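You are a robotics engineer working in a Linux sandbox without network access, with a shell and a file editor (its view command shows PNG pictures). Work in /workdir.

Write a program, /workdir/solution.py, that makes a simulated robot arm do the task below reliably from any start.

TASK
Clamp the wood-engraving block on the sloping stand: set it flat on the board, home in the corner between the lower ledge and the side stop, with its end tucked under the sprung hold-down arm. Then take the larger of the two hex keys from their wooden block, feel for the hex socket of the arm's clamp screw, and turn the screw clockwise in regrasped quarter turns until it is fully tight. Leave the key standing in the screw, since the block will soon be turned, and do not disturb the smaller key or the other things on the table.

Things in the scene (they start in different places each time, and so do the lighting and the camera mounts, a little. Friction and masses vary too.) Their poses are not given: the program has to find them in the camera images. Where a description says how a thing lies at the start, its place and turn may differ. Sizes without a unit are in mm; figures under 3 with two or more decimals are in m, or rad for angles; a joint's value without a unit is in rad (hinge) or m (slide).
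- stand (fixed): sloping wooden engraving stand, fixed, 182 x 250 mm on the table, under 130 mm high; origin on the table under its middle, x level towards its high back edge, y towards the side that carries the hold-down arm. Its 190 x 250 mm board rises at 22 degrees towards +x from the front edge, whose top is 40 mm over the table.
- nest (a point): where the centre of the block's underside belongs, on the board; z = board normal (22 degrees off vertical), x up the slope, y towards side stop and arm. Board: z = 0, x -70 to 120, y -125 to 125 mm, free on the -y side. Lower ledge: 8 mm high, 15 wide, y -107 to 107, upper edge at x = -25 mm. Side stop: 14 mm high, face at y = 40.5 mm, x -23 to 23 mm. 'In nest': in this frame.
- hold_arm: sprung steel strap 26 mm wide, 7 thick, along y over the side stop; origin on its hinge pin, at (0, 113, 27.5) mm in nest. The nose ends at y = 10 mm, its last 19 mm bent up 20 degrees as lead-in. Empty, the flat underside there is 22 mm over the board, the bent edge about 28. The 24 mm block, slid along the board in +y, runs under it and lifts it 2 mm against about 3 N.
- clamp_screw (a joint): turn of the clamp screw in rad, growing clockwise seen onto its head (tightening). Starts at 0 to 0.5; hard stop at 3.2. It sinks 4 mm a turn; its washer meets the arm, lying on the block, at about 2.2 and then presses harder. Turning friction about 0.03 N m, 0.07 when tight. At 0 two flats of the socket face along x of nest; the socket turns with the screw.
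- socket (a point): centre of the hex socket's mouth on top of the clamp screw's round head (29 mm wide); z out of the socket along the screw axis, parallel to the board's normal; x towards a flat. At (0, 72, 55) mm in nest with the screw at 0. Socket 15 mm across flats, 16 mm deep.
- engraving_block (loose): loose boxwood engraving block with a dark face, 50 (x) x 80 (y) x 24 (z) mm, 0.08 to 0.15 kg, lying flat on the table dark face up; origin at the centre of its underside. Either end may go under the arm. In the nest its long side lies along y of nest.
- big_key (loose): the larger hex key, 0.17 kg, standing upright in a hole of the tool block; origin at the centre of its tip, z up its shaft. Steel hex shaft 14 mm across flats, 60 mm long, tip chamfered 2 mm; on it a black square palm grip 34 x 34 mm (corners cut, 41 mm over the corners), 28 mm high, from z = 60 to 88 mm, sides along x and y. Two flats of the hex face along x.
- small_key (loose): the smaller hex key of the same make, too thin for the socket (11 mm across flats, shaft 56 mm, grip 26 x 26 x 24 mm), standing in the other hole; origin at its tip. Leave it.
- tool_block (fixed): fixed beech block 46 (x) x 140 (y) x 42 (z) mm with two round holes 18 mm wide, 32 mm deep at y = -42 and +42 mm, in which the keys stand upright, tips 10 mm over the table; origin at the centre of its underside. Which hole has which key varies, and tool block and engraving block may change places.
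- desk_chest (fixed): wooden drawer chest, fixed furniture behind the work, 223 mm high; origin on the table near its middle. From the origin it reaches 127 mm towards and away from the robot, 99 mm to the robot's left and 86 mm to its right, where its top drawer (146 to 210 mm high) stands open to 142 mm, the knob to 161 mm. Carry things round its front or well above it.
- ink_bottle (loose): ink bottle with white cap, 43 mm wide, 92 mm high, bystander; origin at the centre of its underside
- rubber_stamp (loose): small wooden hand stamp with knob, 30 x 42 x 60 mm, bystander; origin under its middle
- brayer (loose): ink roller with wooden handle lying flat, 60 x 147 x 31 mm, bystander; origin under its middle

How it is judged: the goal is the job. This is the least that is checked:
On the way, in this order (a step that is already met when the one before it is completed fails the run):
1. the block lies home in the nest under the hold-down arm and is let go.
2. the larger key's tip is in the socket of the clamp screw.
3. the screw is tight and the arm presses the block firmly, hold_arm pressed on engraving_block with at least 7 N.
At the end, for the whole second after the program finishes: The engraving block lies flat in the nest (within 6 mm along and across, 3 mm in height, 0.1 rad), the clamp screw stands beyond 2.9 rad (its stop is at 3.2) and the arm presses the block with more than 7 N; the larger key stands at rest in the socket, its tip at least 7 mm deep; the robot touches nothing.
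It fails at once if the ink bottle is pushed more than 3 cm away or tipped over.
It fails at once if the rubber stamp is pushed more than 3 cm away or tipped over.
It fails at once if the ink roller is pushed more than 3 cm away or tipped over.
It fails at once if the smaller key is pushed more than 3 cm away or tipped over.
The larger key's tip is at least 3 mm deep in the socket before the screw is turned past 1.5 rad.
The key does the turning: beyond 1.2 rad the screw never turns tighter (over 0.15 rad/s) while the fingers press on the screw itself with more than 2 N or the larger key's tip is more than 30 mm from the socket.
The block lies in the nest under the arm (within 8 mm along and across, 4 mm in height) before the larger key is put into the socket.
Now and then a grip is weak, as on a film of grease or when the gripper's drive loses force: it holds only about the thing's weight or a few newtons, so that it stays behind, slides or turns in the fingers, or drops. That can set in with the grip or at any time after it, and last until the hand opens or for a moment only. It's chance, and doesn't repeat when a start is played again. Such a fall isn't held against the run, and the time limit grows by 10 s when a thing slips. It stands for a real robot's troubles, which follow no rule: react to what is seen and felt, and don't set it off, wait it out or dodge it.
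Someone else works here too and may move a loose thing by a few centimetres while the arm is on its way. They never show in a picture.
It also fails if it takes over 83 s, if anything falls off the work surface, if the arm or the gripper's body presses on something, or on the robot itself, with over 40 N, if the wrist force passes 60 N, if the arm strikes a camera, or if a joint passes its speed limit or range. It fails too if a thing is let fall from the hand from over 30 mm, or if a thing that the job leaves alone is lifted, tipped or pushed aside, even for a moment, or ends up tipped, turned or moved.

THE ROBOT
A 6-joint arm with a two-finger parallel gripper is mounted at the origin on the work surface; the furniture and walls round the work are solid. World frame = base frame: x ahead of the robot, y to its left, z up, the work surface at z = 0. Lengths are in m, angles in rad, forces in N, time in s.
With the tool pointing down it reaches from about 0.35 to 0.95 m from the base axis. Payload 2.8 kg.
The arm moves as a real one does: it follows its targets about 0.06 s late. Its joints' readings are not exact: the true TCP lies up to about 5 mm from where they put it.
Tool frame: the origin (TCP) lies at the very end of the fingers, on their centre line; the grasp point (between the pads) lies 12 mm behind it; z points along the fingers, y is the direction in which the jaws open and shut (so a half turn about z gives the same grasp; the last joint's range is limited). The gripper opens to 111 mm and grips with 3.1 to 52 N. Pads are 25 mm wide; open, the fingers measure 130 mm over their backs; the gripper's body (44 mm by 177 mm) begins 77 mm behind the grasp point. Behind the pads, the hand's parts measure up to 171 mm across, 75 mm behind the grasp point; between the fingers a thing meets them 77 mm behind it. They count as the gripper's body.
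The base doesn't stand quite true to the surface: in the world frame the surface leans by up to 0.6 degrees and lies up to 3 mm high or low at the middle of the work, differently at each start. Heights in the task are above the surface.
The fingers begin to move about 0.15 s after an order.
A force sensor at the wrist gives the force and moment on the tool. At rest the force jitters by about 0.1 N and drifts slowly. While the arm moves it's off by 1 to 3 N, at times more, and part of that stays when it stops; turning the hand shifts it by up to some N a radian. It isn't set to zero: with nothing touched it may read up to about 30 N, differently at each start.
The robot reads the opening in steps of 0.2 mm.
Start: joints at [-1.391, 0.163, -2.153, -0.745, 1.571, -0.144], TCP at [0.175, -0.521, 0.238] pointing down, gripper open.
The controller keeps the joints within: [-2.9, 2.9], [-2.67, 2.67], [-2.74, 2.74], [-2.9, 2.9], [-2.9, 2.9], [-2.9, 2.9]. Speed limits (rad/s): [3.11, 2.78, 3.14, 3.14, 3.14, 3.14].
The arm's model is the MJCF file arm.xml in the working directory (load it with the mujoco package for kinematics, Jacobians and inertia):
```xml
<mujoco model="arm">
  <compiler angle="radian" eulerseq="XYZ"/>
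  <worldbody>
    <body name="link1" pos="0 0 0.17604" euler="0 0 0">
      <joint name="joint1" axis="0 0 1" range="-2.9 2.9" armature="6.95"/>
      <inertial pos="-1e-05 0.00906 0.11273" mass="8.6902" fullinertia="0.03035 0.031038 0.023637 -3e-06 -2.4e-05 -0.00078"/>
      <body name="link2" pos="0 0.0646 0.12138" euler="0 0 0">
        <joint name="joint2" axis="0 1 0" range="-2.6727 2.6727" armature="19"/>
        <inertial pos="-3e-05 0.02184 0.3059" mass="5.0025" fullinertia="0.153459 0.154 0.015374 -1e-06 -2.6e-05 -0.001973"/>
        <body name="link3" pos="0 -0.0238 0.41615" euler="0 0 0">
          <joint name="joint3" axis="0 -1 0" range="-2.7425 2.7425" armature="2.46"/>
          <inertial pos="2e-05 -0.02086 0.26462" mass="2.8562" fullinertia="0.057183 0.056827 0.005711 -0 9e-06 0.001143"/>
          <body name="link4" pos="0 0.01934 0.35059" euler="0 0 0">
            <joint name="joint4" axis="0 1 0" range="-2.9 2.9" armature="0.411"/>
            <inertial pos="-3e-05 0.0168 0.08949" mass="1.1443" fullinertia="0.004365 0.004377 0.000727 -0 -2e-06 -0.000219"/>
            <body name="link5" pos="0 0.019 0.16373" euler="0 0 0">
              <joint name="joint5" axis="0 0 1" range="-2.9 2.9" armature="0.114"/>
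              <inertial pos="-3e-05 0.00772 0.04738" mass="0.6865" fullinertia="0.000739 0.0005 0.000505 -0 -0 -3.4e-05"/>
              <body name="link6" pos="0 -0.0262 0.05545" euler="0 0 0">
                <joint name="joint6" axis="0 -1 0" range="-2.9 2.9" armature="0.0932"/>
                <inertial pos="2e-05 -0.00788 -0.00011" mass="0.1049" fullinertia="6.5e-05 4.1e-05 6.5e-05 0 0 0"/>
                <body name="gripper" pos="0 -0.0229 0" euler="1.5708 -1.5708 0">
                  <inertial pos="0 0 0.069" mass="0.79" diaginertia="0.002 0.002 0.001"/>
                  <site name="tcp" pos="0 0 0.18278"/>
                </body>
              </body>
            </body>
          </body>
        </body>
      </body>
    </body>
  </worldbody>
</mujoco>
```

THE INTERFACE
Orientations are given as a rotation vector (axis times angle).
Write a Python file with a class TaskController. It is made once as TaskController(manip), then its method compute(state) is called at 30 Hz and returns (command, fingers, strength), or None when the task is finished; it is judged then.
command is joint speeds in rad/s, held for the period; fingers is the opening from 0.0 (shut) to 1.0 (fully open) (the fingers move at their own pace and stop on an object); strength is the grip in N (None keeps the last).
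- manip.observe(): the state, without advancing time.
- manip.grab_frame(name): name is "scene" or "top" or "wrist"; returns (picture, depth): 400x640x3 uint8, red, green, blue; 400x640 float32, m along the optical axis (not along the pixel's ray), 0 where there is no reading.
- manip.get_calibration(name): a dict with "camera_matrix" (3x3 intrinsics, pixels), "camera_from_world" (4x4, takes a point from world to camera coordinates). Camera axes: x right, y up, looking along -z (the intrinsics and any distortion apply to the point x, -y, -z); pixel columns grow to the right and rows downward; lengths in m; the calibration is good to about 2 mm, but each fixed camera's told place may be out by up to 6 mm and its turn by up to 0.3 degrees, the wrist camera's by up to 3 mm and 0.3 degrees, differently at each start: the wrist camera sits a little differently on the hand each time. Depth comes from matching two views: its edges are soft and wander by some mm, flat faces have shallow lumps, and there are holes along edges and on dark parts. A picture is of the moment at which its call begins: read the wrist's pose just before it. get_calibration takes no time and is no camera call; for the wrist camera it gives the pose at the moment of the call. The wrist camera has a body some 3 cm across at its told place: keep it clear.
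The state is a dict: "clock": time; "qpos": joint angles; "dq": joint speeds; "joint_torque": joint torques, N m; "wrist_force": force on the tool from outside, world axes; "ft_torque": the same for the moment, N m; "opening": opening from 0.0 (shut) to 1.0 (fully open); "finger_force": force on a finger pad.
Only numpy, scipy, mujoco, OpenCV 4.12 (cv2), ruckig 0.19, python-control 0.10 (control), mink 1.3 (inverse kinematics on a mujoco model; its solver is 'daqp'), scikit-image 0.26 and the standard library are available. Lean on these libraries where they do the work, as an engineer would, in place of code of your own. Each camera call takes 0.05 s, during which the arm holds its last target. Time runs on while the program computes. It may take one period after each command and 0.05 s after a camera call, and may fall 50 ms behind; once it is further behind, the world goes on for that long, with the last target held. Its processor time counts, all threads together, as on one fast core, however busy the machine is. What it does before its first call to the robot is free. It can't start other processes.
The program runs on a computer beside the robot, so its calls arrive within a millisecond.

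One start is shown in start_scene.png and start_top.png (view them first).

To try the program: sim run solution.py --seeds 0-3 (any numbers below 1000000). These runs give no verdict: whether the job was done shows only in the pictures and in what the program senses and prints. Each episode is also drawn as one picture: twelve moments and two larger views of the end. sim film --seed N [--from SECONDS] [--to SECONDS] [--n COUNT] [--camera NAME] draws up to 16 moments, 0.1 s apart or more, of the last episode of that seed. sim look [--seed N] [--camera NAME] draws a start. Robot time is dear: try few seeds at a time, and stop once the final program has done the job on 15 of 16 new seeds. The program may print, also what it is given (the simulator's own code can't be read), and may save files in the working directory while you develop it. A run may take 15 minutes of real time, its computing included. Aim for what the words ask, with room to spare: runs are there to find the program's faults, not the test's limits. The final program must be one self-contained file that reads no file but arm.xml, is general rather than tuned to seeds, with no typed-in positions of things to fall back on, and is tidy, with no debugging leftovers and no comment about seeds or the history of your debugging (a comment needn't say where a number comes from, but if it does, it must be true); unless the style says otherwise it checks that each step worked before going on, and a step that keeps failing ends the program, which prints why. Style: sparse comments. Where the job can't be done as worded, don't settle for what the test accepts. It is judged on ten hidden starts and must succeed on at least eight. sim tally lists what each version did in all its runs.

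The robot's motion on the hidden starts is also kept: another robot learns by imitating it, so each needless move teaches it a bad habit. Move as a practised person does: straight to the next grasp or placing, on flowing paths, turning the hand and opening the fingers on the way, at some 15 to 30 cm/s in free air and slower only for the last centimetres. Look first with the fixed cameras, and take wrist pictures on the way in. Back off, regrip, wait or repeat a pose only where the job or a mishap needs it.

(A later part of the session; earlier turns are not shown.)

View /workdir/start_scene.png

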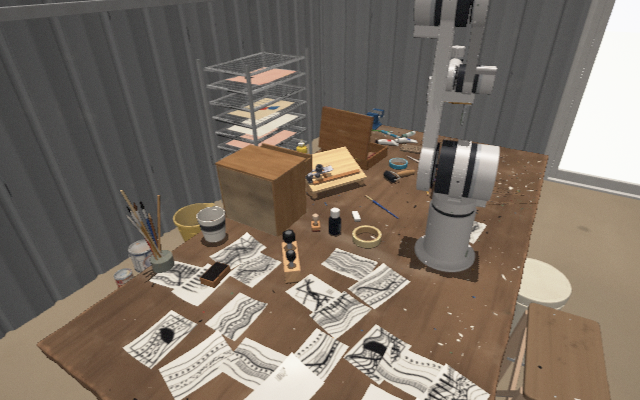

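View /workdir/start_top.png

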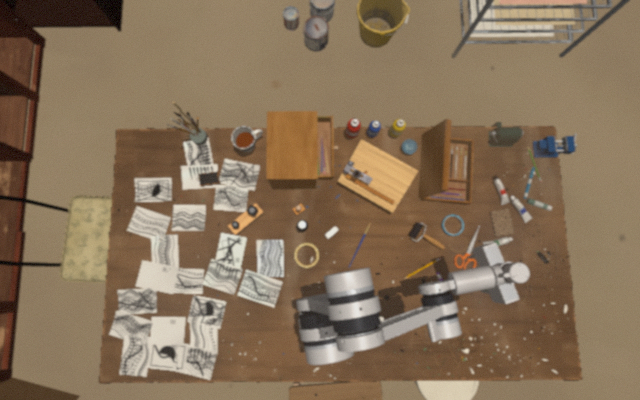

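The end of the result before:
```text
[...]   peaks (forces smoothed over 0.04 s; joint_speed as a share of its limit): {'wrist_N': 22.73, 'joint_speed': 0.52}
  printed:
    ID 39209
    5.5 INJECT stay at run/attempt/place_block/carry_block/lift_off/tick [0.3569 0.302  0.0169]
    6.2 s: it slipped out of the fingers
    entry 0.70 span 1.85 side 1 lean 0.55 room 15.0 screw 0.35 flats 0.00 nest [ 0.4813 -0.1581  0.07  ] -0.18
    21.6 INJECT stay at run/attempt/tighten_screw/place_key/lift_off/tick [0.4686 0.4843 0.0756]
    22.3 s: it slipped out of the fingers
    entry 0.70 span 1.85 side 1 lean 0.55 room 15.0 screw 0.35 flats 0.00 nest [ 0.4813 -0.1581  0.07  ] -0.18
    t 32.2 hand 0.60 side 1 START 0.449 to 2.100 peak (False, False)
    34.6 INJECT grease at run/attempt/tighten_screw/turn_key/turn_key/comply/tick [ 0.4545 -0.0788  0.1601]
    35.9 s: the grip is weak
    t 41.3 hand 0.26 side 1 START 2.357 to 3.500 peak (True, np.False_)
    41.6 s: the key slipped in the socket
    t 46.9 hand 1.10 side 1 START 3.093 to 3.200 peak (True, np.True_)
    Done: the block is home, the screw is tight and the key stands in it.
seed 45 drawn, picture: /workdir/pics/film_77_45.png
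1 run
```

```bash
cd /workdir && python dev/t8.py 45; python dev/plot.py 45 33 48 b
```

View /workdir/pics/a.png

View /workdir/pics/b.png

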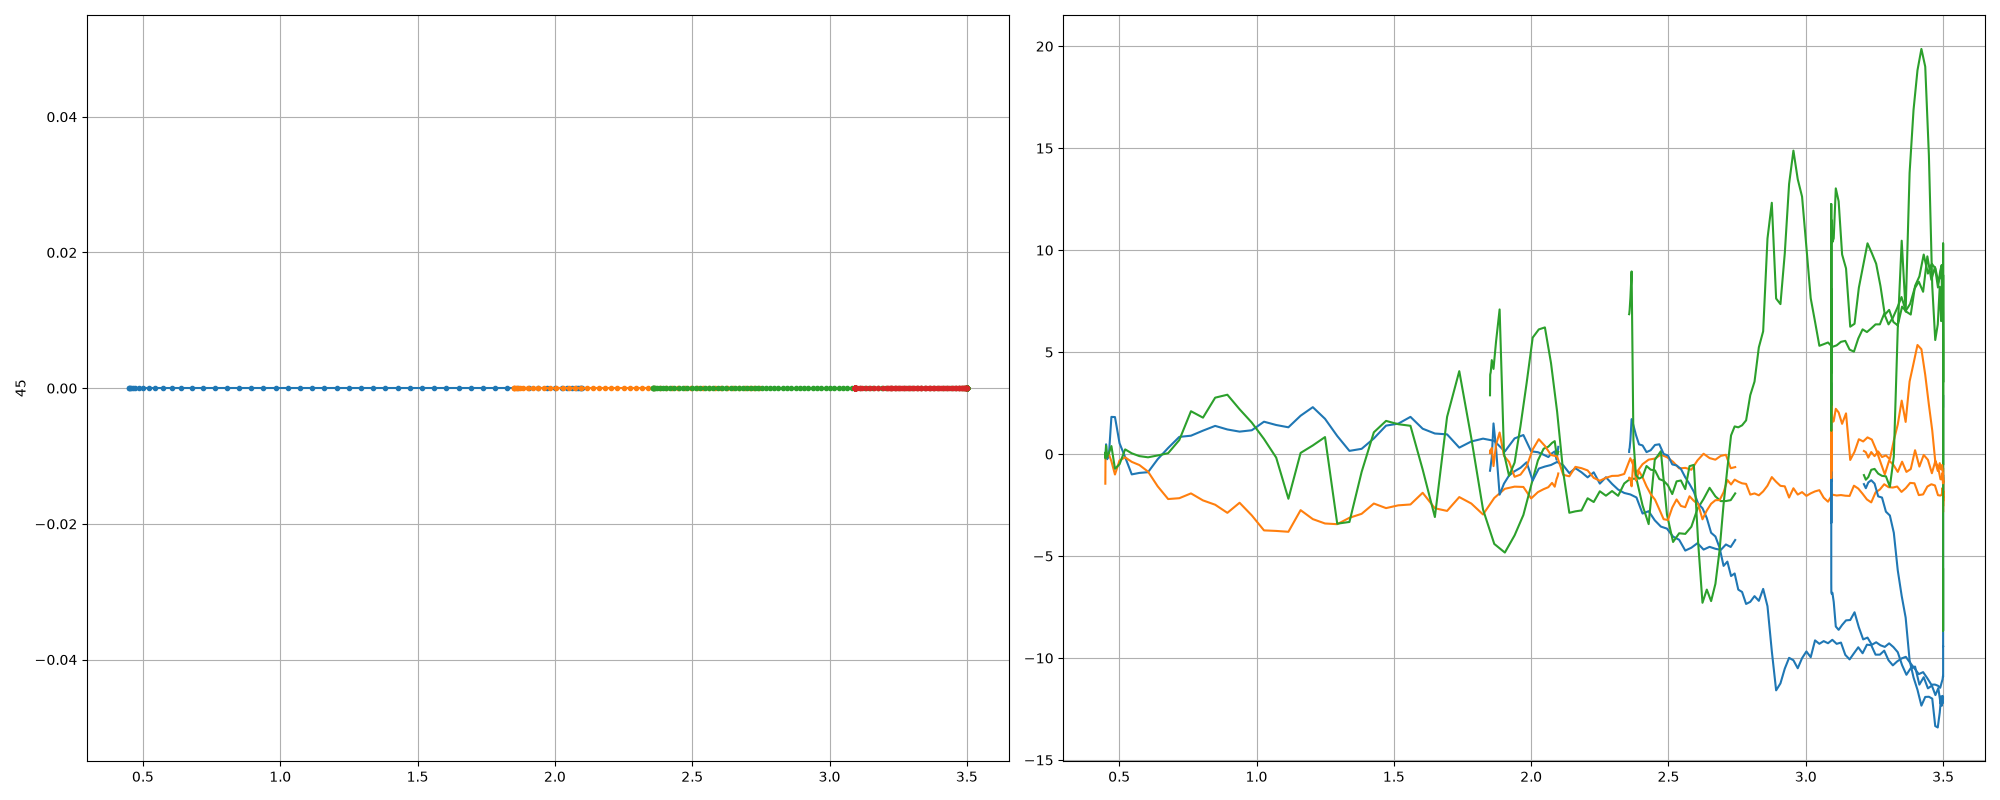

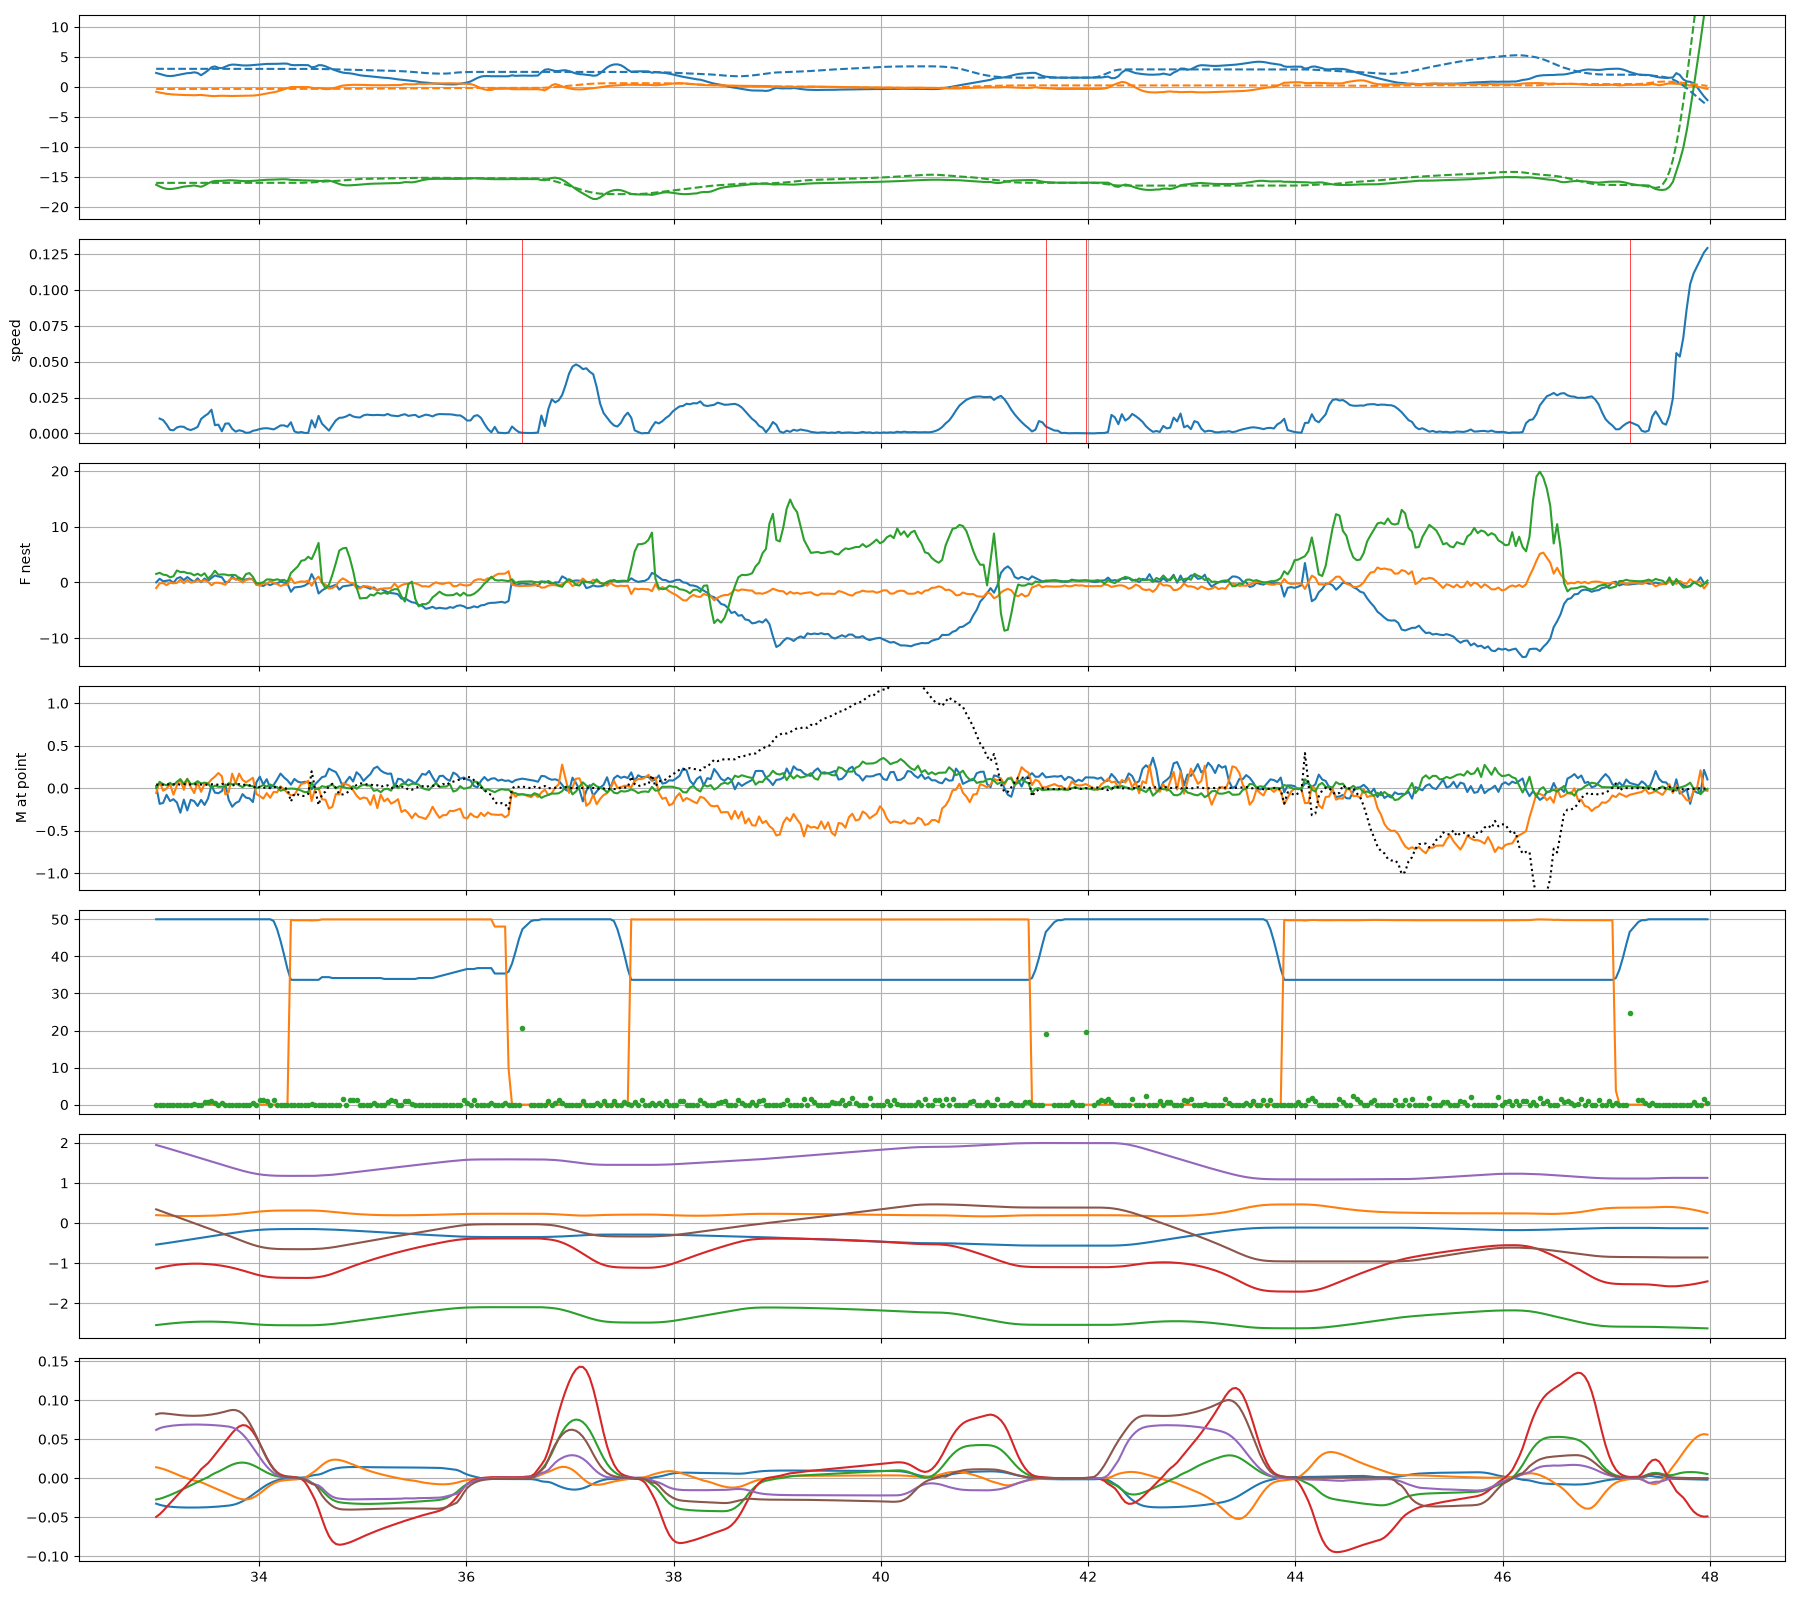

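```bash
cd /workdir && sed -i "s/hasattr(s,'floor')/hasattr(s,'pivot')/" dev/wrap.py && cat > dev/e24.py <<'E'
from ed import Ed
e=Ed()
e.rep('''        m.then(shifted(m.goal, self.key.R[:, 2] * 0.06), 0.2)
''','''        up, to_drawer = self.key.R[:, 2], self.chest.R[:, 1]
        m.then(shifted(m.goal, 0.065 * (up - 0.8 * max(up @ to_drawer, 0.0) * to_drawer)), 0.2)
''')
e.rep('''print("Done: the block is home, the screw is tight and the key stands in it.")''','''print(f"Done: the block is home, the screw is tight at about {self.screw:.2f} rad and the key stands in it.")''')
e.rep('''        return error, Frame(stand.out([-0.025 * np.cos(SLOPE), 0, 0.04 + 0.07 * np.sin(SLOPE)]), stand.R @ rot(y=-SLOPE))
''','''        origin = stand.out([-0.025 * np.cos(SLOPE), 0, 0.04 + 0.07 * np.sin(SLOPE)])
        return error, Frame(origin, stand.R @ rot(y=-SLOPE))
''')
e.rep('''        self.inertia += 0.5 * (self.arm.torques(q, rest, (dq - self.dq) / DT) - self.arm.torques(q, rest, rest) - self.inertia)
''','''        inertia = self.arm.torques(q, rest, (dq - self.dq) / DT) - self.arm.torques(q, rest, rest)
        self.inertia += 0.5 * (inertia - self.inertia)
''')
e.rep('''        right, left = (self.chest.out([-CHEST_HALF - 0.085, y, 0])[:2] for y in (DRAWER_FRONT - 0.05, CHEST_LEFT + 0.06))
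''','''        front = -CHEST_HALF - 0.085
        right, left = self.chest.out([[front, DRAWER_FRONT - 0.05, 0], [front, CHEST_LEFT + 0.06, 0]])[:, :2]
''')
e.rep('''            for tilt, gap in ((0.0, KEY_WIDTH), (REST_TILT, REGRASP_GAP), (-COCK_TILT, KEY_WIDTH), (COCK_TILT, KEY_WIDTH)):
''','''            for tilt in (0.0, REST_TILT, -COCK_TILT, COCK_TILT):
                gap = REGRASP_GAP if tilt == REST_TILT else KEY_WIDTH
''')
e.rep('''            tip = self.pivot + self.nest.R @ [0.002 * np.sign(tilt) * (abs(tilt) > FREE_TILT), 0, 0.0002 + 0.005 * abs(tilt)]
''','''            aside = 0.002 * np.sign(tilt) * (abs(tilt) > FREE_TILT)
            tip = self.pivot + self.nest.R @ [aside, 0, 0.0002 + 0.005 * abs(tilt)]
''')
e.save()
E
PYTHONPATH=dev python dev/e24.py; awk 'length>120{print FNR": "length}' solution.py; sed -n '665,1400p' solution.py | head -420
```

```bash
cd /workdir && sed -n '1085,1420p' solution.py
```

```text
        self.drifting = self.velocity.copy() if coast else np.zeros(7)

    def step(self):
        self.time += DT
        self.drifting += 0.4 * (self.drift - self.drifting)
        self.base = self.base + self.drifting * DT + sum(s.delta for s in self.strokes if s.end <= self.time)
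        self.strokes = [s for s in self.strokes if s.end > self.time]
        x = self.base + sum(s.at(self.time) for s in self.strokes)
        self.velocity, self.now = (x - self.now) / DT, x
        change = self.arm.solve(hand_frame(x, self.point), self.q) - self.q
        self.q = self.q + change / max(1.0, np.abs(change).max() / (2.2 * DT))
        return self.q


# ---------------------------------------------------------------- the job

class TaskController:
    def __init__(self, manip):
        self.manip = manip
        self.arm, self.sensor = Arm(), ForceSensor()
        self.motion = self.servo = None
        self.fingers, self.strength = 1.0, BLOCK_GRIP
        self.held = None  # width of the thing in the fingers
        self.lean = 0.0  # the hand's lean against that thing
        self.offset = np.zeros(3)
        self.block_size, self.block_roll, self.table_height = BLOCK, 0, None
        self.key_lying, self.room = False, None
        self.phase = None  # once the key is in the socket: its turn on the screw's scale, plus the hand's yaw
        self.slips = 0
        self.job = self.run()

    def compute(self, state):
        self.state, self.hand = state, self.arm.hand(state["qpos"])
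        self.sensor.add(state, self.hand.R)
        if self.motion is None:
            self.motion, self.servo = Motion(self.arm, state["qpos"]), Servo(self.arm, state["qpos"])
        try:
            next(self.job)
        except StopIteration:
            return None
        except (Stop, Mishap) as why:
            print(f"Stopped: {why}")
            return None
        return self.servo.speeds(self.motion.step(), state), self.fingers, self.strength

    def run(self):
        self.offset = camera_offset(self.look())
        self.first_view = self.look("top")
        self.survey = s = Survey(self.first_view)
        found = {"chest": s.chest(), "stand": s.nest(), "block": s.block(BLOCK), "tool block": s.tool_block()}
        for name, (error, _) in found.items():
            if error > 0.4:
                raise Stop(f"the {name} is not to be found")
        self.chest, self.nest, self.block, self.tool_block = (frame for _, frame in found.values())
        self.key, self.spare_place = s.larger_key(self.tool_block), self.block
        yield
        yield from self.attempt(self.place_block, self.recover_block)
        yield from self.attempt(self.tighten_screw, self.recover_key)
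        yield from self.withdraw()
        print(f"Done: the block is home, the screw is tight at about {self.screw:.2f} rad and the key stands in it.")

    def attempt(self, step, recover):
        for tries in range(TRIES):
            try:
                if tries:
                    yield from self.settle()
                    yield from recover()
                return (yield from step())
            except Mishap as why:
                print(f"{self.state['clock']:.1f} s: {why}")
        raise Stop(f"the step '{step.__name__.replace('_', ' ')}' keeps failing")

    # senses

    def look(self, name="wrist"):
        hand = self.arm.hand(self.manip.observe()["qpos"])
        view = View(self.manip.get_calibration(name), *self.manip.grab_frame(name), hand)
        if name == "wrist":
            view.shift(self.offset)
        return view

    @property
    def gap(self):
        return self.state["opening"] * STROKE

    @property
    def weak(self):
        return self.state["finger_force"] < 0.5 * self.strength

    def held_frame(self, hand):
        return Frame(hand.out(self.motion.point), hand.R @ DOWN @ rot(y=-self.lean))

    def adopt(self, hand, frame):
        """Steer by this frame of the held thing from now on."""
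        self.motion.steer_by(hand.into(frame.p))
        up = -frame.R.T @ hand.R[:, 2]
        self.lean = np.arctan2(up[0], up[2])

    # planning

    def chest_distance(self, points):
        p = self.chest.into(points)[:, None]
        return np.linalg.norm(p - np.clip(p, CHEST_BOXES[:, 0], CHEST_BOXES[:, 1]), axis=-1).min(1)

    def obstacles(self, near, radius=0.36):
        """What stands round a place, but for the chest and the block's first place."""
        p = self.survey.columns(near, radius)[::3]
        p = p[(np.linalg.norm(p[:, :2] - self.spare_place.p[:2], axis=1) > 0.06) & (self.chest_distance(p) > 0.02)]
        return p[:0] if on_board(self.nest, near) else p

    def clearance(self, x, opening, columns=()):
        """The least room that the hand has at a pose, with its joints' margins counted as room too."""
        q = self.arm.joints(x)
        s = self.arm.spheres(q, opening)
        room = self.chest_distance(s[:, :3])
        if len(columns):
            across = cdist(s[:, :2], columns[:, :2])
            room = np.minimum(room, np.hypot(across, np.maximum(s[:, 2:3] - columns[:, 2], 0)).min(1))
        return min(np.min(room - s[:, 3]), self.arm.own_room(q, s), 0.3 * (self.arm.margin(q) - 0.02))

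    def travel(self, x, height):
        """Plan a way to x that rises to the given height, rounds the chest's front and keeps off the base."""
        m = self.motion
        if m.goal[2] < height - 0.03:
            m.then(at_height(m.goal, height))
        start = m.goal
        front = -CHEST_HALF - 0.085
        right, left = self.chest.out([[front, DRAWER_FRONT - 0.05, 0], [front, CHEST_LEFT + 0.06, 0]])[:, :2]
        room = min(0.06, 0.95 * self.chest_distance(np.array([np.r_[p[:2], 0] for p in (start, x)])).min())
        inner = min(0.38, 0.97 * np.hypot(*start[:2]), 0.97 * np.hypot(*x[:2]))
        ways = []
        for corners in ([], [right], [left], [right, left], [left, right]):
            way = np.array([start[:2], *corners, x[:2]])
            p = np.linspace(way[:-1], way[1:], 20).reshape(-1, 2)
            free = self.chest_distance(np.c_[p, 0 * p[:, 0]]).min() > room and np.hypot(*p.T).min() > inner
            ways.append((not free, np.cumsum(np.linalg.norm(np.diff(way, axis=0), axis=1)), corners))
        _, run, corners = min(ways, key=lambda w: (w[0], w[1][-1]))
        for corner, share in zip(corners, run / max(run[-1], 1e-6)):
            via = start + share * (x - start)
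            via[:5] = *corner, max(via[2], height), 0, 0
            m.then(via)
        m.then(x)

    # moves

    def tick(self):
        yield
        if self.held and self.gap < self.held - 0.005:
            raise Mishap("it slipped out of the fingers")

    def follow(self, before_end=0.0, limit=20.0):
        while self.motion.remaining > before_end:
            yield from self.tick()
            if np.linalg.norm(self.sensor.force) > limit:
                self.motion.halt()
                raise Mishap("the hand met something")

    def settle(self):
        """Come to rest after a mishap, easing off any contact, and see whether the fingers still hold the thing."""
        m = self.motion
        m.halt(coast=np.linalg.norm(self.sensor.force) < 8.0)
        for k in range(45):
            f = self.sensor.force
            pressed = np.linalg.norm(f) > 6.0
            if k > 8 and not pressed:
                break
            m.drift[:3] = pressed * 0.0008 * f
            yield
        m.halt()
        if self.held and self.gap < self.held - 0.005:
            self.held = None

    def grip(self, width, strength):
        self.fingers, self.strength = 0.0, strength
        gaps = deque(maxlen=3)
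        for k in range(45):
            yield
            gaps.append(self.gap)
            if k > 8 and np.ptp(gaps) < 0.0005:
                break
        if abs(self.gap - width) > 0.004:
            raise Mishap(f"the fingers closed to {1000 * self.gap:.0f} mm, not {1000 * width:.0f}")
        self.held = width

    def release(self, gap):
        self.held, self.fingers = None, gap / STROKE
        for _ in range(45):
            yield
            if self.gap > gap - 0.005:
                return
        raise Stop("the fingers do not open")

    def reach(self, grasp, gap):
        """Plan the open hand's way to a grasp pose. Returns whether it is long enough for a look on the way in."""
        m = self.motion
        m.steer_by(np.zeros(3))
        self.fingers = gap / STROKE
        if np.linalg.norm(m.goal[:3] - grasp[:3]) < 0.025 and np.abs(m.goal[3:] - grasp[3:]).max() < 0.2:
            m.then(grasp, SLOW)
            return False
        up = work_frame(grasp).R[:, 2] if abs(grasp[3]) + abs(grasp[4]) < 0.7 else WORLD.R[:, 2]
        self.travel(shifted(grasp, up * max((HAND_HEIGHT - grasp[2]) / up[2], 0.1)), HAND_HEIGHT)
        m.then(shifted(grasp, 0.03 * up), 0.18)
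        m.then(grasp, SLOW)
        return True

    def take(self, plan, see, gap, width, strength, meanwhile=()):
        """Grasp at plan(), which see(view) brings up to date on the way in."""
        m = self.motion
        if self.reach(plan(), gap):
            yield from meanwhile
            yield from self.follow(1.15)
            see(self.look())
            yield
            m.amend(plan())
        self.sensor.tare()
        grasp = m.goal
        yield from self.follow(0.2, limit=10.0)
        yield from self.grip(width, strength)
        return grasp

    def lift_off(self):
        """Watch the grip while the thing leaves its place; if it is weak, set the thing down again."""
        m = self.motion
        start = m.now.copy()
        while m.remaining > 0 and np.linalg.norm(m.now[:3] - start[:3]) < 0.025:
            yield from self.tick()
            if self.weak:
                m.halt(coast=True)
                for _ in range(5):
                    yield
                m.halt()
                m.then(start, SLOW)
                yield from self.follow(0.15, limit=10.0)
                yield from self.release(self.held + 0.024)
                raise Mishap("the grip is weak")

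    def lay_down(self, x, gap):
        """Carry the held thing to a pose on the table and let it go."""
        m = self.motion
        self.travel(at_height(x, LOAD_HEIGHT), LOAD_HEIGHT)
        m.then(shifted(x, [0, 0, 0.012]), 0.18)
        yield from self.follow(0.2)
        self.sensor.tare()
        m.drift[2] = -0.015
        while self.sensor.force[2] < 3.0 and m.now[2] > x[2] - 0.008:
            yield from self.tick()
        m.halt()
        yield from self.release(gap)

    def search(self, find):
        """Rise and look for a lost thing with the wrist camera, then the top one. find(survey) is a match."""
        m = self.motion
        m.steer_by(np.zeros(3))
        self.fingers = 1.0
        m.then(at_height(m.goal, max(m.goal[2], HAND_HEIGHT)))
        m.then(np.r_[m.goal[:2], 0.24, 0, 0, m.goal[5], 0])
        yield from self.follow()
        earlier = Survey(self.first_view, nest=self.nest)
        for name in ("wrist", "top"):
            view = self.look(name)
            survey = Survey(view, 0.18, self.nest)
            survey.forget(earlier, self.spare_place.p)
            error, place, *rest = find(survey)
            yield
            if error < 0.3:
                sunk = self.nest.into(place.p)[2] / self.nest.R[2, 2]
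                if on_board(self.nest, place.p - [0, 0, sunk]):
                    place = Frame(place.p - [0, 0, sunk], rot(*tilt_to(self.nest.R[:, 2])) @ place.R)
                return view, place, *rest
        raise Stop("the thing that was dropped is not to be found")

    # the block

    def see_block(self, view):
        self.block = see_block(view, self.block, self.block_size)
        if self.table_height is None:
            self.table_height = self.block.p[2]

    def block_grasp(self):
        """The pose for taking the block by its middle, leaning only if the hand needs room."""
        columns = self.obstacles(self.block.p, 0.2)
        home = self.nest.moved(z=BLOCK_PINCH, turn=QUARTER)
        options = []
        for lean in (0.0, 0.12, -0.12, 0.24, -0.24, 0.36):
            at_home = self.clearance(pose(home, lean), BLOCK_GAP)
            for turn in (QUARTER, -QUARTER):
                x = pose(self.block.moved(z=BLOCK_PINCH + 0.0125 * abs(lean), turn=turn), lean)
                room = min(self.clearance(x, BLOCK_GAP, columns), at_home + 0.01, 0.02)
                options.append((room - 0.01 * abs(lean) - 0.004 * abs(x[5] - home.yaw), room, x))
            _, room, x = max(options, key=lambda o: o[0])
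            if room >= 0.02:
                break
        if room < -0.003:
            raise Stop("there is no room to take the block")
        return x

    def over_nest(self, x, y, z):
        return pose(self.nest.moved(x, y, z, QUARTER), self.lean)

    def place_block(self):
        while self.block_roll:
            yield from self.roll_block()
        by_ledge = False
        if not self.held:
            grasp = yield from self.take(self.block_grasp, self.see_block, BLOCK_GAP, BLOCK[0], BLOCK_GRIP)
            self.adopt(hand_frame(grasp), Frame(self.block.p, work_frame(grasp).R))
            x, y, z = self.nest.into(self.block.p)
            by_ledge = np.hypot(x, z) < 0.006 and -0.1 < y < 0.01 and abs(grasp[5] - self.over_nest(0, 0, 0)[5]) < 0.12
        if by_ledge:
            self.motion.then(self.over_nest(0.001, y, 0.0005), SLOW)
        else:
            yield from self.carry_block()
        yield from self.slide_home()

    def carry_block(self):
        m = self.motion
        grounded = m.now[2] < 0.03
        self.travel(self.over_nest(0.003, -0.037, 0.09), LOAD_HEIGHT)
        m.then(self.over_nest(0.003, -0.037, 0.025), 0.15)
        m.then(self.over_nest(0.003, -0.037, 0.002), SLOW)
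        if grounded:
            yield from self.lift_off()
        yield from self.follow(1.05)
        view = self.look()
        self.see_stand(view)
        self.adopt(view.hand, see_held_block(view, self.held_frame(view.hand)))
        m.amend(self.over_nest(0.003, -0.037, 0.002))
        yield from self.follow(0.25)
        self.sensor.tare()

    def see_stand(self, view):
        self.nest, self.screw = see_nest(view, self.nest)
        self.chest = see_drawer(view, self.chest)

    def slide_home(self):
        """Down on the board, against the ledge, and along both into the corner."""
        m = self.motion
        yield from self.follow(0.15)
        touched = False
        for _ in range(round(6 / DT)):
            f, p = self.sensor.force @ self.nest.R, self.nest.into(self.hand.out(m.point))
            touched = touched or f[2] > 2.5
            if f[1] < (-9.0 if p[1] > -0.004 else -18.0) or p[2] < (0.001 if self.weak else -0.006) or p[1] > 0.006:
                break
            v = np.array([0.0, 0.0, -0.007])
            if touched:
                v[0] = -0.008 if p[0] > 0.0007 and f[0] < 2.5 else np.clip(0.0005 * (f[0] - 3.0), -0.01, 0.01)
                v[1] = np.clip(3.5 * (-0.002 - p[1]), 0.009, 0.06)
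                v[2] = np.clip(0.0003 * (f[2] - 3.0), -0.01, 0.01)
            m.drift[:3] = self.nest.R @ v
            yield from self.tick()
        m.halt()
        m.amend(shifted(m.goal, self.nest.R @ [0.0003, -0.0015, 0]))
        self.block = self.held_frame(self.hand).moved(turn=-QUARTER)
        yield from self.release(0.068)
        view = self.look()
        self.see_stand(view)
        self.check_home(view, 0.0025)
        m.steer_by(np.zeros(3))
        m.then(shifted(m.goal, self.nest.R[:, 2] * 0.04 + [0, 0, 0.05]))

    def check_home(self, view, tolerance):
        top, error = view.face(self.nest.moved(z=BLOCK[2]), lambda x, y: rectangle(x, y, BLOCK[0] / 2, BLOCK[1] / 2),
                               0.048, 0.012, np.arange(-6, 7, 3), 0.0015)
        off = np.abs(self.nest.into(top.p)[:2]).max()
        if error > 0.4 or off > tolerance or abs(top.yaw - self.nest.yaw) > 0.05:
            raise Mishap("the block is not home")

    def recover_block(self):
        if self.held:
            return
        yield from self.release(max(BLOCK_GAP, self.gap))
        if not self.block_roll and np.linalg.norm(self.hand.p - self.block.p) < 0.06:
            with suppress(Mishap):
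                return self.see_block(self.look())
        yield from self.find_block()

    def find_block(self):
        """Find a block that has fallen, and how many quarter rolls about its y bring its dark face up."""
        sizes = BLOCK, BLOCK[[2, 1, 0]], BLOCK[[2, 0, 1]]
        view, self.block, self.block_size = yield from self.search(
            lambda survey: min((survey.block(size) + (size,) for size in sizes), key=lambda found: found[0]))
        if view.hand.p[2] + 0.3 > view.camera.p[2]:
            self.see_block(view)
        thick, _, high = self.block_size
        if high == BLOCK[2]:
            self.block_roll = 0 if view.is_dark(self.block.out([0, 0, high])) else 2
        else:
            side = np.sign(self.block.into(view.camera.p)[0])
            self.block_roll = -side if view.is_dark(self.block.out([side * thick / 2, 0, high / 2])) else side

    def roll_block(self):
        """Roll the block a quarter turn about its y and lay it where it was at the start."""
        thick, width, high = self.block_size
        gap = width + 0.022
        sense = np.sign(self.block_roll)
        here, there = self.obstacles(self.block.p), self.obstacles(self.spare_place.p)

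        def grasp(flip, lean):
            return pose(self.block.moved(z=high / 2 + 0.002, turn=flip), lean)

        options = []
        for flip, roll in ((0, sense), (np.pi, -sense)):
            for lean in -roll * np.array([0.65, 0.8, 0.92]):
                x = grasp(flip, lean)
                at_start = self.clearance(x, gap, here)
                for yaw in x[5] + np.radians([0, 45, -45, 90, -90]):
                    end = pose(WORLD.moved(*self.spare_place.p[:2], thick / 2 + 0.002, yaw), lean + roll * QUARTER)
                    room = min(at_start, self.clearance(end, gap, there), 0.04)
                    options.append((room - 0.002 * abs(end[5] - x[5]) - 0.02 * abs(abs(lean) - 0.8), flip, lean, end))
        room, flip, lean, end = max(options, key=lambda o: o[0])
        if room < -0.008:
            raise Stop("there is no room to turn the block over")
        if not self.held:
            yield from self.take(lambda: grasp(flip, lean), self.see_block, gap, width, BLOCK_GRIP)
        end[2] += self.table_height
        yield from self.lay_down(end, gap)
        yield from self.find_block()
```

```text
    # the key

    @property
    def socket_floor(self):
        return self.nest.out([0, SOCKET_Y, SOCKET_Z - SOCKET_DEPTH])

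    def in_socket(self, tip, yaw, tilt, lean):
        """The hand's pose for a key that tilts about the middle of the socket; tip is where it stands untilted."""
        frame = Frame(tip + self.nest.R[:, 2] * SOCKET_DEPTH / 2, self.nest.R @ rot(y=tilt)).moved(z=-SOCKET_DEPTH / 2)
        return turned_to(pose(frame, lean), yaw)

    def arc_merit(self, room, high, length, side):
        """The room along a stroke that ends cocked to a side (or to none), with a bias to the surer, uphill side."""
        arc = np.linspace(high - length, high + 0.1, 13)
        cocked = np.interp(arc[arc < arc[0] + 0.95], TURNS, room[side * COCK_TILT], -1, -1).min() if side else np.inf
        return min(np.interp(arc, TURNS, room[REST_TILT], -1, -1).min(), cocked, 0.015) - 0.005 * (side < 0)

    def plan_lean(self):
        """Choose how the hand leans on the key, so that it can turn it clear of the drawer and the elbow's limit."""
        best = -np.inf
        for lean in (0.25, 0.4, 0.55):
            room = {}
            for tilt in (0.0, REST_TILT, -COCK_TILT, COCK_TILT):
                gap = REGRASP_GAP if tilt == REST_TILT else KEY_WIDTH
                poses = [self.in_socket(self.socket_floor, yaw, tilt, lean) for yaw in self.nest.yaw + TURNS]
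                room[tilt] = [self.clearance(shifted(x, work_frame(x).R[:, 2] * KEY_SHAFT), gap) for x in poses]
                yield
            merits = np.sort([max(self.arc_merit(room, high, ARC, side) for side in (-1, 1)) for high in TURNS])
            merit = merits[-1] + 0.3 * merits[-4] - 0.005 * lean
            if merit > best:
                best, self.room, self.key_lean = merit, room, lean
            if merits[-4] >= 0.015:
                break

    def plan_entry(self, near):
        """The hand's turn at which the key enters. Also sets how far the first stroke may go."""
        options = []
        for entry in wrap(-self.screw - self.flats + SIXTH * np.arange(6)):
            at_entry = np.interp(entry, TURNS, self.room[0.0], -1, -1)
            for short in (0.0, 0.26, 0.52, 0.78):
                for side in (-1, 1):
                    merit = min(at_entry, self.arc_merit(self.room, entry + short, ARC, side))
                    options.append((merit - 0.003 * (short > 0) - 0.001 * abs(entry - near), entry, ARC - short, side))
        _, entry, self.span, self.cock_side = max(options)
        return entry

    def see_key(self, view):
        if self.key_lying:
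            self.key = fit_key(view, self.key, 0.024, behind=0.0)
        else:
            self.key = see_standing_key(view, self.key)

    def key_grasp(self):
        if self.key_lying:
            return pose(self.key.moved(z=KEY_SHAFT + 0.002), self.lying_lean)
        lean = self.key_lean if self.room else 0.25
        ahead = np.arctan2(self.key.p[1], self.key.p[0])
        poses = [pose(self.key.moved(z=KEY_SHAFT, turn=k * QUARTER), lean) for k in range(4)]
        columns = self.obstacles(self.key.p, 0.26)
        columns = columns[np.linalg.norm(columns[:, :2] - self.tool_block.p[:2], axis=1) > 0.085]
        return max(poses, key=lambda x: min(self.clearance(x, KEY_GAP, columns), 0.025) - 0.005 * abs(x[5] - ahead))

    def take_key(self):
        planning = () if self.room else self.plan_lean()
        grasp = yield from self.take(self.key_grasp, self.see_key, KEY_GAP, KEY_WIDTH, KEY_GRIP, planning)
        self.adopt(hand_frame(grasp), Frame(self.key.p, work_frame(grasp).R))
        self.flats = QUARTER * round(wrap(self.tool_block.yaw - grasp[5]) / QUARTER)

    def place_key(self):
        m = self.motion
        grounded = not self.held
        if grounded:
            if self.key_lying:
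                yield from self.face_lying_key()
            yield from self.take_key()
            m.then(shifted(m.goal, (WORLD if self.key_lying else self.key).R[:, 2] * 0.125), 0.22)
        else:
            m.then(shifted(m.goal, work_frame(m.goal).R[:, 2] * 0.03), 0.15)
        mouth = self.nest.moved(0, SOCKET_Y, SOCKET_Z - SCREW_PITCH * self.screw)
        entry = self.plan_entry(m.goal[5] - mouth.yaw)

        def over(z, skew=0.0):
            return pose(mouth.moved(z=z), self.lean) + [0, 0, 0, 0, 0, entry - skew, 0]

        self.travel(over(0.06), LOAD_HEIGHT - 0.01)
        m.then(over(0.02), 0.12)
        m.then(over(0.001), 0.04)
        if grounded:
            yield from self.lift_off()
        yield from self.follow(0.95)
        view = self.look()
        mouth = Frame(see_socket(view, mouth, 0.006).p, mouth.R)
        guess = self.held_frame(view.hand)
        key = fit_key(view, guess, 0.0155)
        self.adopt(view.hand, key)
        flats = see_flats(view, key)
        if abs(wrap(flats - self.flats, np.pi)) > 0.1:
            self.flats = flats
            entry = self.plan_entry(entry)
        m.amend(over(0.001, np.arcsin(guess.R[:, 1] @ key.R[:, 0])))
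        yield from self.follow(0.2)
        self.sensor.tare()
        yield from self.feel_for_socket(mouth)
        view = self.look()
        self.see_key_in_socket(view, self.held_frame(view.hand), 0.0155)
        self.adopt(view.hand, self.key)

    def see_key_in_socket(self, view, guess, half_width):
        key = fit_key(view, guess, half_width)
        mouth = self.nest.moved(0, SOCKET_Y, SOCKET_Z - SCREW_PITCH * self.screw)
        x, y, z = mouth.into(key.out([0, 0, SOCKET_DEPTH / 2]))
        if z > -0.001 or np.hypot(x, y) > 0.006:
            raise Mishap("the key is not in the socket")
        self.key, self.pivot = key, mouth.out([x, y, -SOCKET_DEPTH])
        self.key_yaw = self.motion.now[5] + wrap(key.yaw - self.motion.now[5])
        if self.phase is None:
            lead = PLAY + wrap(mouth.yaw - key.yaw - self.flats - self.screw - PLAY, SIXTH)
            self.phase, self.first_yaw = self.screw + lead + self.key_yaw, self.key_yaw
        # A loose key settles square in the socket and so shows the screw's turn; past the stop it has jumped a flat.
        while self.phase - self.key_yaw > SCREW_STOP + SCREW_TOLERANCE:
            self.phase -= SIXTH
        self.screw = self.phase - self.key_yaw

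    def feel_for_socket(self, mouth):
        """Press in lightly, giving way sideways. If the tip is held up on top, circle; if in the mouth, twist."""
        m = self.motion
        circled = twisted = 0.0
        for _ in range(round(6 / DT)):
            f, depth = self.sensor.force @ mouth.R, -mouth.into(self.hand.out(m.point))[2]
            if depth > SOCKET_DEPTH - 0.002 or circled > 2.0 or twisted > 1.5:
                break
            v = np.r_[0.0007 * (f[:2] - np.clip(f[:2], -1.0, 1.0)), np.clip(0.001 * (f[2] - 6.0), -0.01, 0.003)]
            if f[2] < 1.5 and (depth > 0.003 or not circled):
                v[2] = -np.clip(6.0 * (SOCKET_DEPTH - 0.001 - depth), 0.008, 0.025 if depth > 0.003 else 0.012)
            on_top = depth < 0.0012 and (circled > 0 or f[2] > 4.0)
            jammed = not on_top and depth < 0.006 and f[2] > 4.0
            circled, twisted = circled + DT * on_top, twisted + DT * jammed
            v[:2] += on_top * 0.013 * circled * np.array([np.cos(7 * circled), np.sin(7 * circled)])
            m.drift[:3], m.drift[5] = mouth.R @ v, -0.4 * jammed
            yield from self.tick()
        m.halt()

    def recover_key(self):
        if self.held and self.phase is None:
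            return
        by_socket = np.linalg.norm(self.hand.p - self.socket_floor) < 0.14
        yield from self.release(max(REGRASP_GAP if by_socket else KEY_GAP, self.gap))
        view = self.look()
        if by_socket:
            for lag in (0.0, 0.7):
                guess = self.in_socket(self.socket_floor, self.motion.now[5] + lag, REST_TILT, 0.0)
                with suppress(Mishap):
                    return self.see_key_in_socket(view, work_frame(guess), 0.022)
        elif np.linalg.norm(self.hand.p[:2] - self.key.out([0, 0, KEY_SHAFT])[:2]) < 0.06:
            with suppress(Mishap):
                return self.see_key(view)
        self.phase = None
        yield from self.find_key()

    def find_key(self):
        view, place = yield from self.search(Survey.lying_key)
        self.key, self.key_lying = lying_on(place), True
        if view.hand.p[2] + 0.3 > view.camera.p[2]:
            self.see_key(view)

    def face_lying_key(self):
        """Choose the lean for picking up a lying key; if it points the wrong way for that, lay it round first."""
        for _ in range(2):
            here = self.obstacles(self.key.p)
            for self.lying_lean in (0.45, 0.6):
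                if self.slanted_room(self.key, self.lying_lean, here) > 0.015:
                    return
            yield from self.lay_key_round(here)
        raise Stop("there is no room to pick up the key")

    def slanted_room(self, key, lean, columns):
        grasp = pose(key.moved(z=KEY_SHAFT), lean)
        return min(self.clearance(shifted(grasp, [0, 0, z]), KEY_GAP, columns) for z in (0.0, 0.125))

    def lay_key_round(self, here):
        def from_above(key, flip):
            frame = Frame(key.out([0, 0, KEY_SHAFT + 0.014]), key.R @ rot(y=QUARTER - KEY_LYING))
            return pose(frame.moved(z=-0.007, turn=flip))

        room, flip = max((min(self.clearance(from_above(self.key, f), KEY_GAP, here), 0.02)
                          - 0.001 * abs(from_above(self.key, f)[5] - self.motion.goal[5]), f) for f in (0, np.pi))
        if room < -0.008:
            raise Stop("there is no room to pick up the key")
        there, start = self.obstacles(self.spare_place.p), from_above(self.key, flip)
        spot = WORLD.moved(*self.spare_place.p[:2], self.table_height)

        def merit(key):
            end = from_above(key, flip)
            free = min(self.clearance(end, KEY_GAP, there) + 0.03, self.slanted_room(key, 0.45, there), 0.06)
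            return free - 0.002 * abs(end[5] - start[5])

        key = max((lying_on(spot.moved(turn=turn)) for turn in np.radians(np.arange(0, 360, 20))), key=merit)
        yield from self.take(lambda: from_above(self.key, flip), self.see_key, KEY_GAP, KEY_WIDTH, KEY_GRIP)
        yield from self.lay_down(from_above(key, flip), KEY_GAP)
        self.key = key

    # the screw

    def axial_torque(self):
        w = self.sensor.wrench(1)
        return (w[3:] + np.cross(self.hand.out(FORCE_SENSOR) - self.pivot, w[:3])) @ self.nest.R[:, 2]

    def tighten_screw(self):
        """Turn in regrasped quarter turns until the key bears on the screw's stop."""
        if self.phase is None:
            yield from self.place_key()
        last = False
        while not last:
            if not self.held:
                yield from self.regrasp_key()
            last, held_firm = yield from self.turn_key()
            yield from self.release(REGRASP_GAP)
            view = self.look()
            self.see_key_in_socket(view, self.held_frame(view.hand), 0.022)
        if not held_firm or self.screw < SCREW_STOP - SCREW_TOLERANCE:
            self.slips += 1
            if self.slips < 3:
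                raise Mishap("the key slipped in the socket")
            yield from self.withdraw()
            raise Stop("the key keeps slipping in the socket, so the screw may not be fully tight")

    def next_stroke(self, turn):
        """How far the key is turned next from this turn, and whether that is the last stroke."""
        left = LAST_TURN - turn
        if left < self.span + 0.15:
            return left, True
        return min(self.span, COCK_FROM - turn, max((left + PLAY) / 2, QUARTER)), False

    def regrasp_key(self):
        """Swing the open hand round the key to the pair of sides that suits the next stroke, and grip."""
        m = self.motion
        self.span = ARC
        length, last = self.next_stroke(self.phase - self.key_yaw)
        options = []
        for yaw in self.key_yaw + QUARTER * np.arange(-1, 3):
            swing = np.interp(np.linspace(m.goal[5], yaw, 15) - self.nest.yaw, TURNS, self.room[REST_TILT]).min()
            lack = max(0.005 - swing, 0.0)
            for side in (-1, 1):
                merit = self.arc_merit(self.room, yaw - self.nest.yaw, length, side * last)
                options.append((merit - 2 * lack - 0.001 * abs(yaw - self.first_yaw), yaw, side, lack))
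        _, yaw, self.cock_side, lack = max(options)
        self.phase += yaw - self.key_yaw
        self.lean = self.key_lean
        m.steer_by(DOWN @ rot(y=-self.lean) @ [0, 0, -KEY_SHAFT])
        off_drawer = min(lack, 0.006) * -self.chest.R[:, 1]
        m.amend(shifted(turned_to(pose(self.key, self.lean), m.goal[5]), off_drawer))
        m.amend(turned_to(m.goal, yaw))
        if lack:
            m.then(shifted(m.goal, -off_drawer))
        yield from self.follow(0.25)
        self.sensor.tare()
        yield from self.grip(KEY_WIDTH, KEY_GRIP)

    def turn_key(self):
        """One stroke. Returns whether it was the last, and whether the torque then held up to its end."""
        m = self.motion

        def turn_to(turn, tilt, speed):
            aside = 0.002 * np.sign(tilt) * (abs(tilt) > FREE_TILT)
            tip = self.pivot + self.nest.R @ [aside, 0, 0.0002 + 0.005 * abs(tilt)]
            m.then(self.in_socket(tip, self.phase - turn, tilt, self.lean), speed)

        before = self.phase - m.goal[5]
        length, last = self.next_stroke(before)
        if not last:
            turn_to(before + length, REST_TILT, 0.24)
            yield from self.comply(0.1)
            return False, False
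        tilt = self.cock_side * (COCK_TILT + 0.025 * self.slips)
        turn_to(max(before, COCK_FROM), tilt, 0.12)
        turn_to(LAST_TURN, tilt, 0.085)
        torques = uniform_filter1d((yield from self.comply(0.1)), 7, mode="nearest")
        held_firm = torques[-1] > max(0.12, 0.7 * torques.max())
        turn_to(SCREW_STOP if held_firm else LAST_TURN, REST_TILT, 0.14)
        yield from self.comply(0.2, driving=False)
        return True, held_firm

    def comply(self, before_end, driving=True):
        """Follow a stroke, giving way to the socket and pressing aside while cocked. Returns the torques."""
        m = self.motion
        torques = []
        while m.remaining > before_end:
            tilt = work_frame(m.now).R[:, 2] @ self.nest.R[:, 0]
            cocked = np.clip((abs(tilt) - FREE_TILT) / (COCK_TILT - FREE_TILT), 0.0, 1.4)
            f = self.sensor.force @ self.nest.R + [np.sign(tilt) * cocked * COCK_FORCE, 0, -1.0 - 2.0 * cocked]
            m.drift[:3] = self.nest.R @ np.r_[0.0006 * (f[:2] - np.clip(f[:2], -1.5, 1.5)), 0.0002 * f[2]]
            yield from self.tick()
            torques.append(self.axial_torque())
            slid = cocked > 0.5 and np.sign(tilt) * (self.hand.out(m.point) - self.pivot) @ self.nest.R[:, 0] > 0.0035
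            if driving and (self.weak or slid or self.gap > KEY_WIDTH + 0.002):
                raise Mishap("the grip is weak")
            if np.linalg.norm(f) > 35.0 or abs(torques[-1]) > 1.0:
                m.halt()
                raise Mishap("the hand met something")
        m.drift[:] = 0
        return torques

    def withdraw(self):
        m = self.motion
        m.amend(turned_to(pose(self.key, self.lean), m.goal[5]))
        up, to_drawer = self.key.R[:, 2], self.chest.R[:, 1]
        m.then(shifted(m.goal, 0.065 * (up - 0.8 * max(up @ to_drawer, 0.0) * to_drawer)), 0.2)
        yield from self.follow()
        self.see_key_in_socket(self.look(), self.key, 0.022)
```

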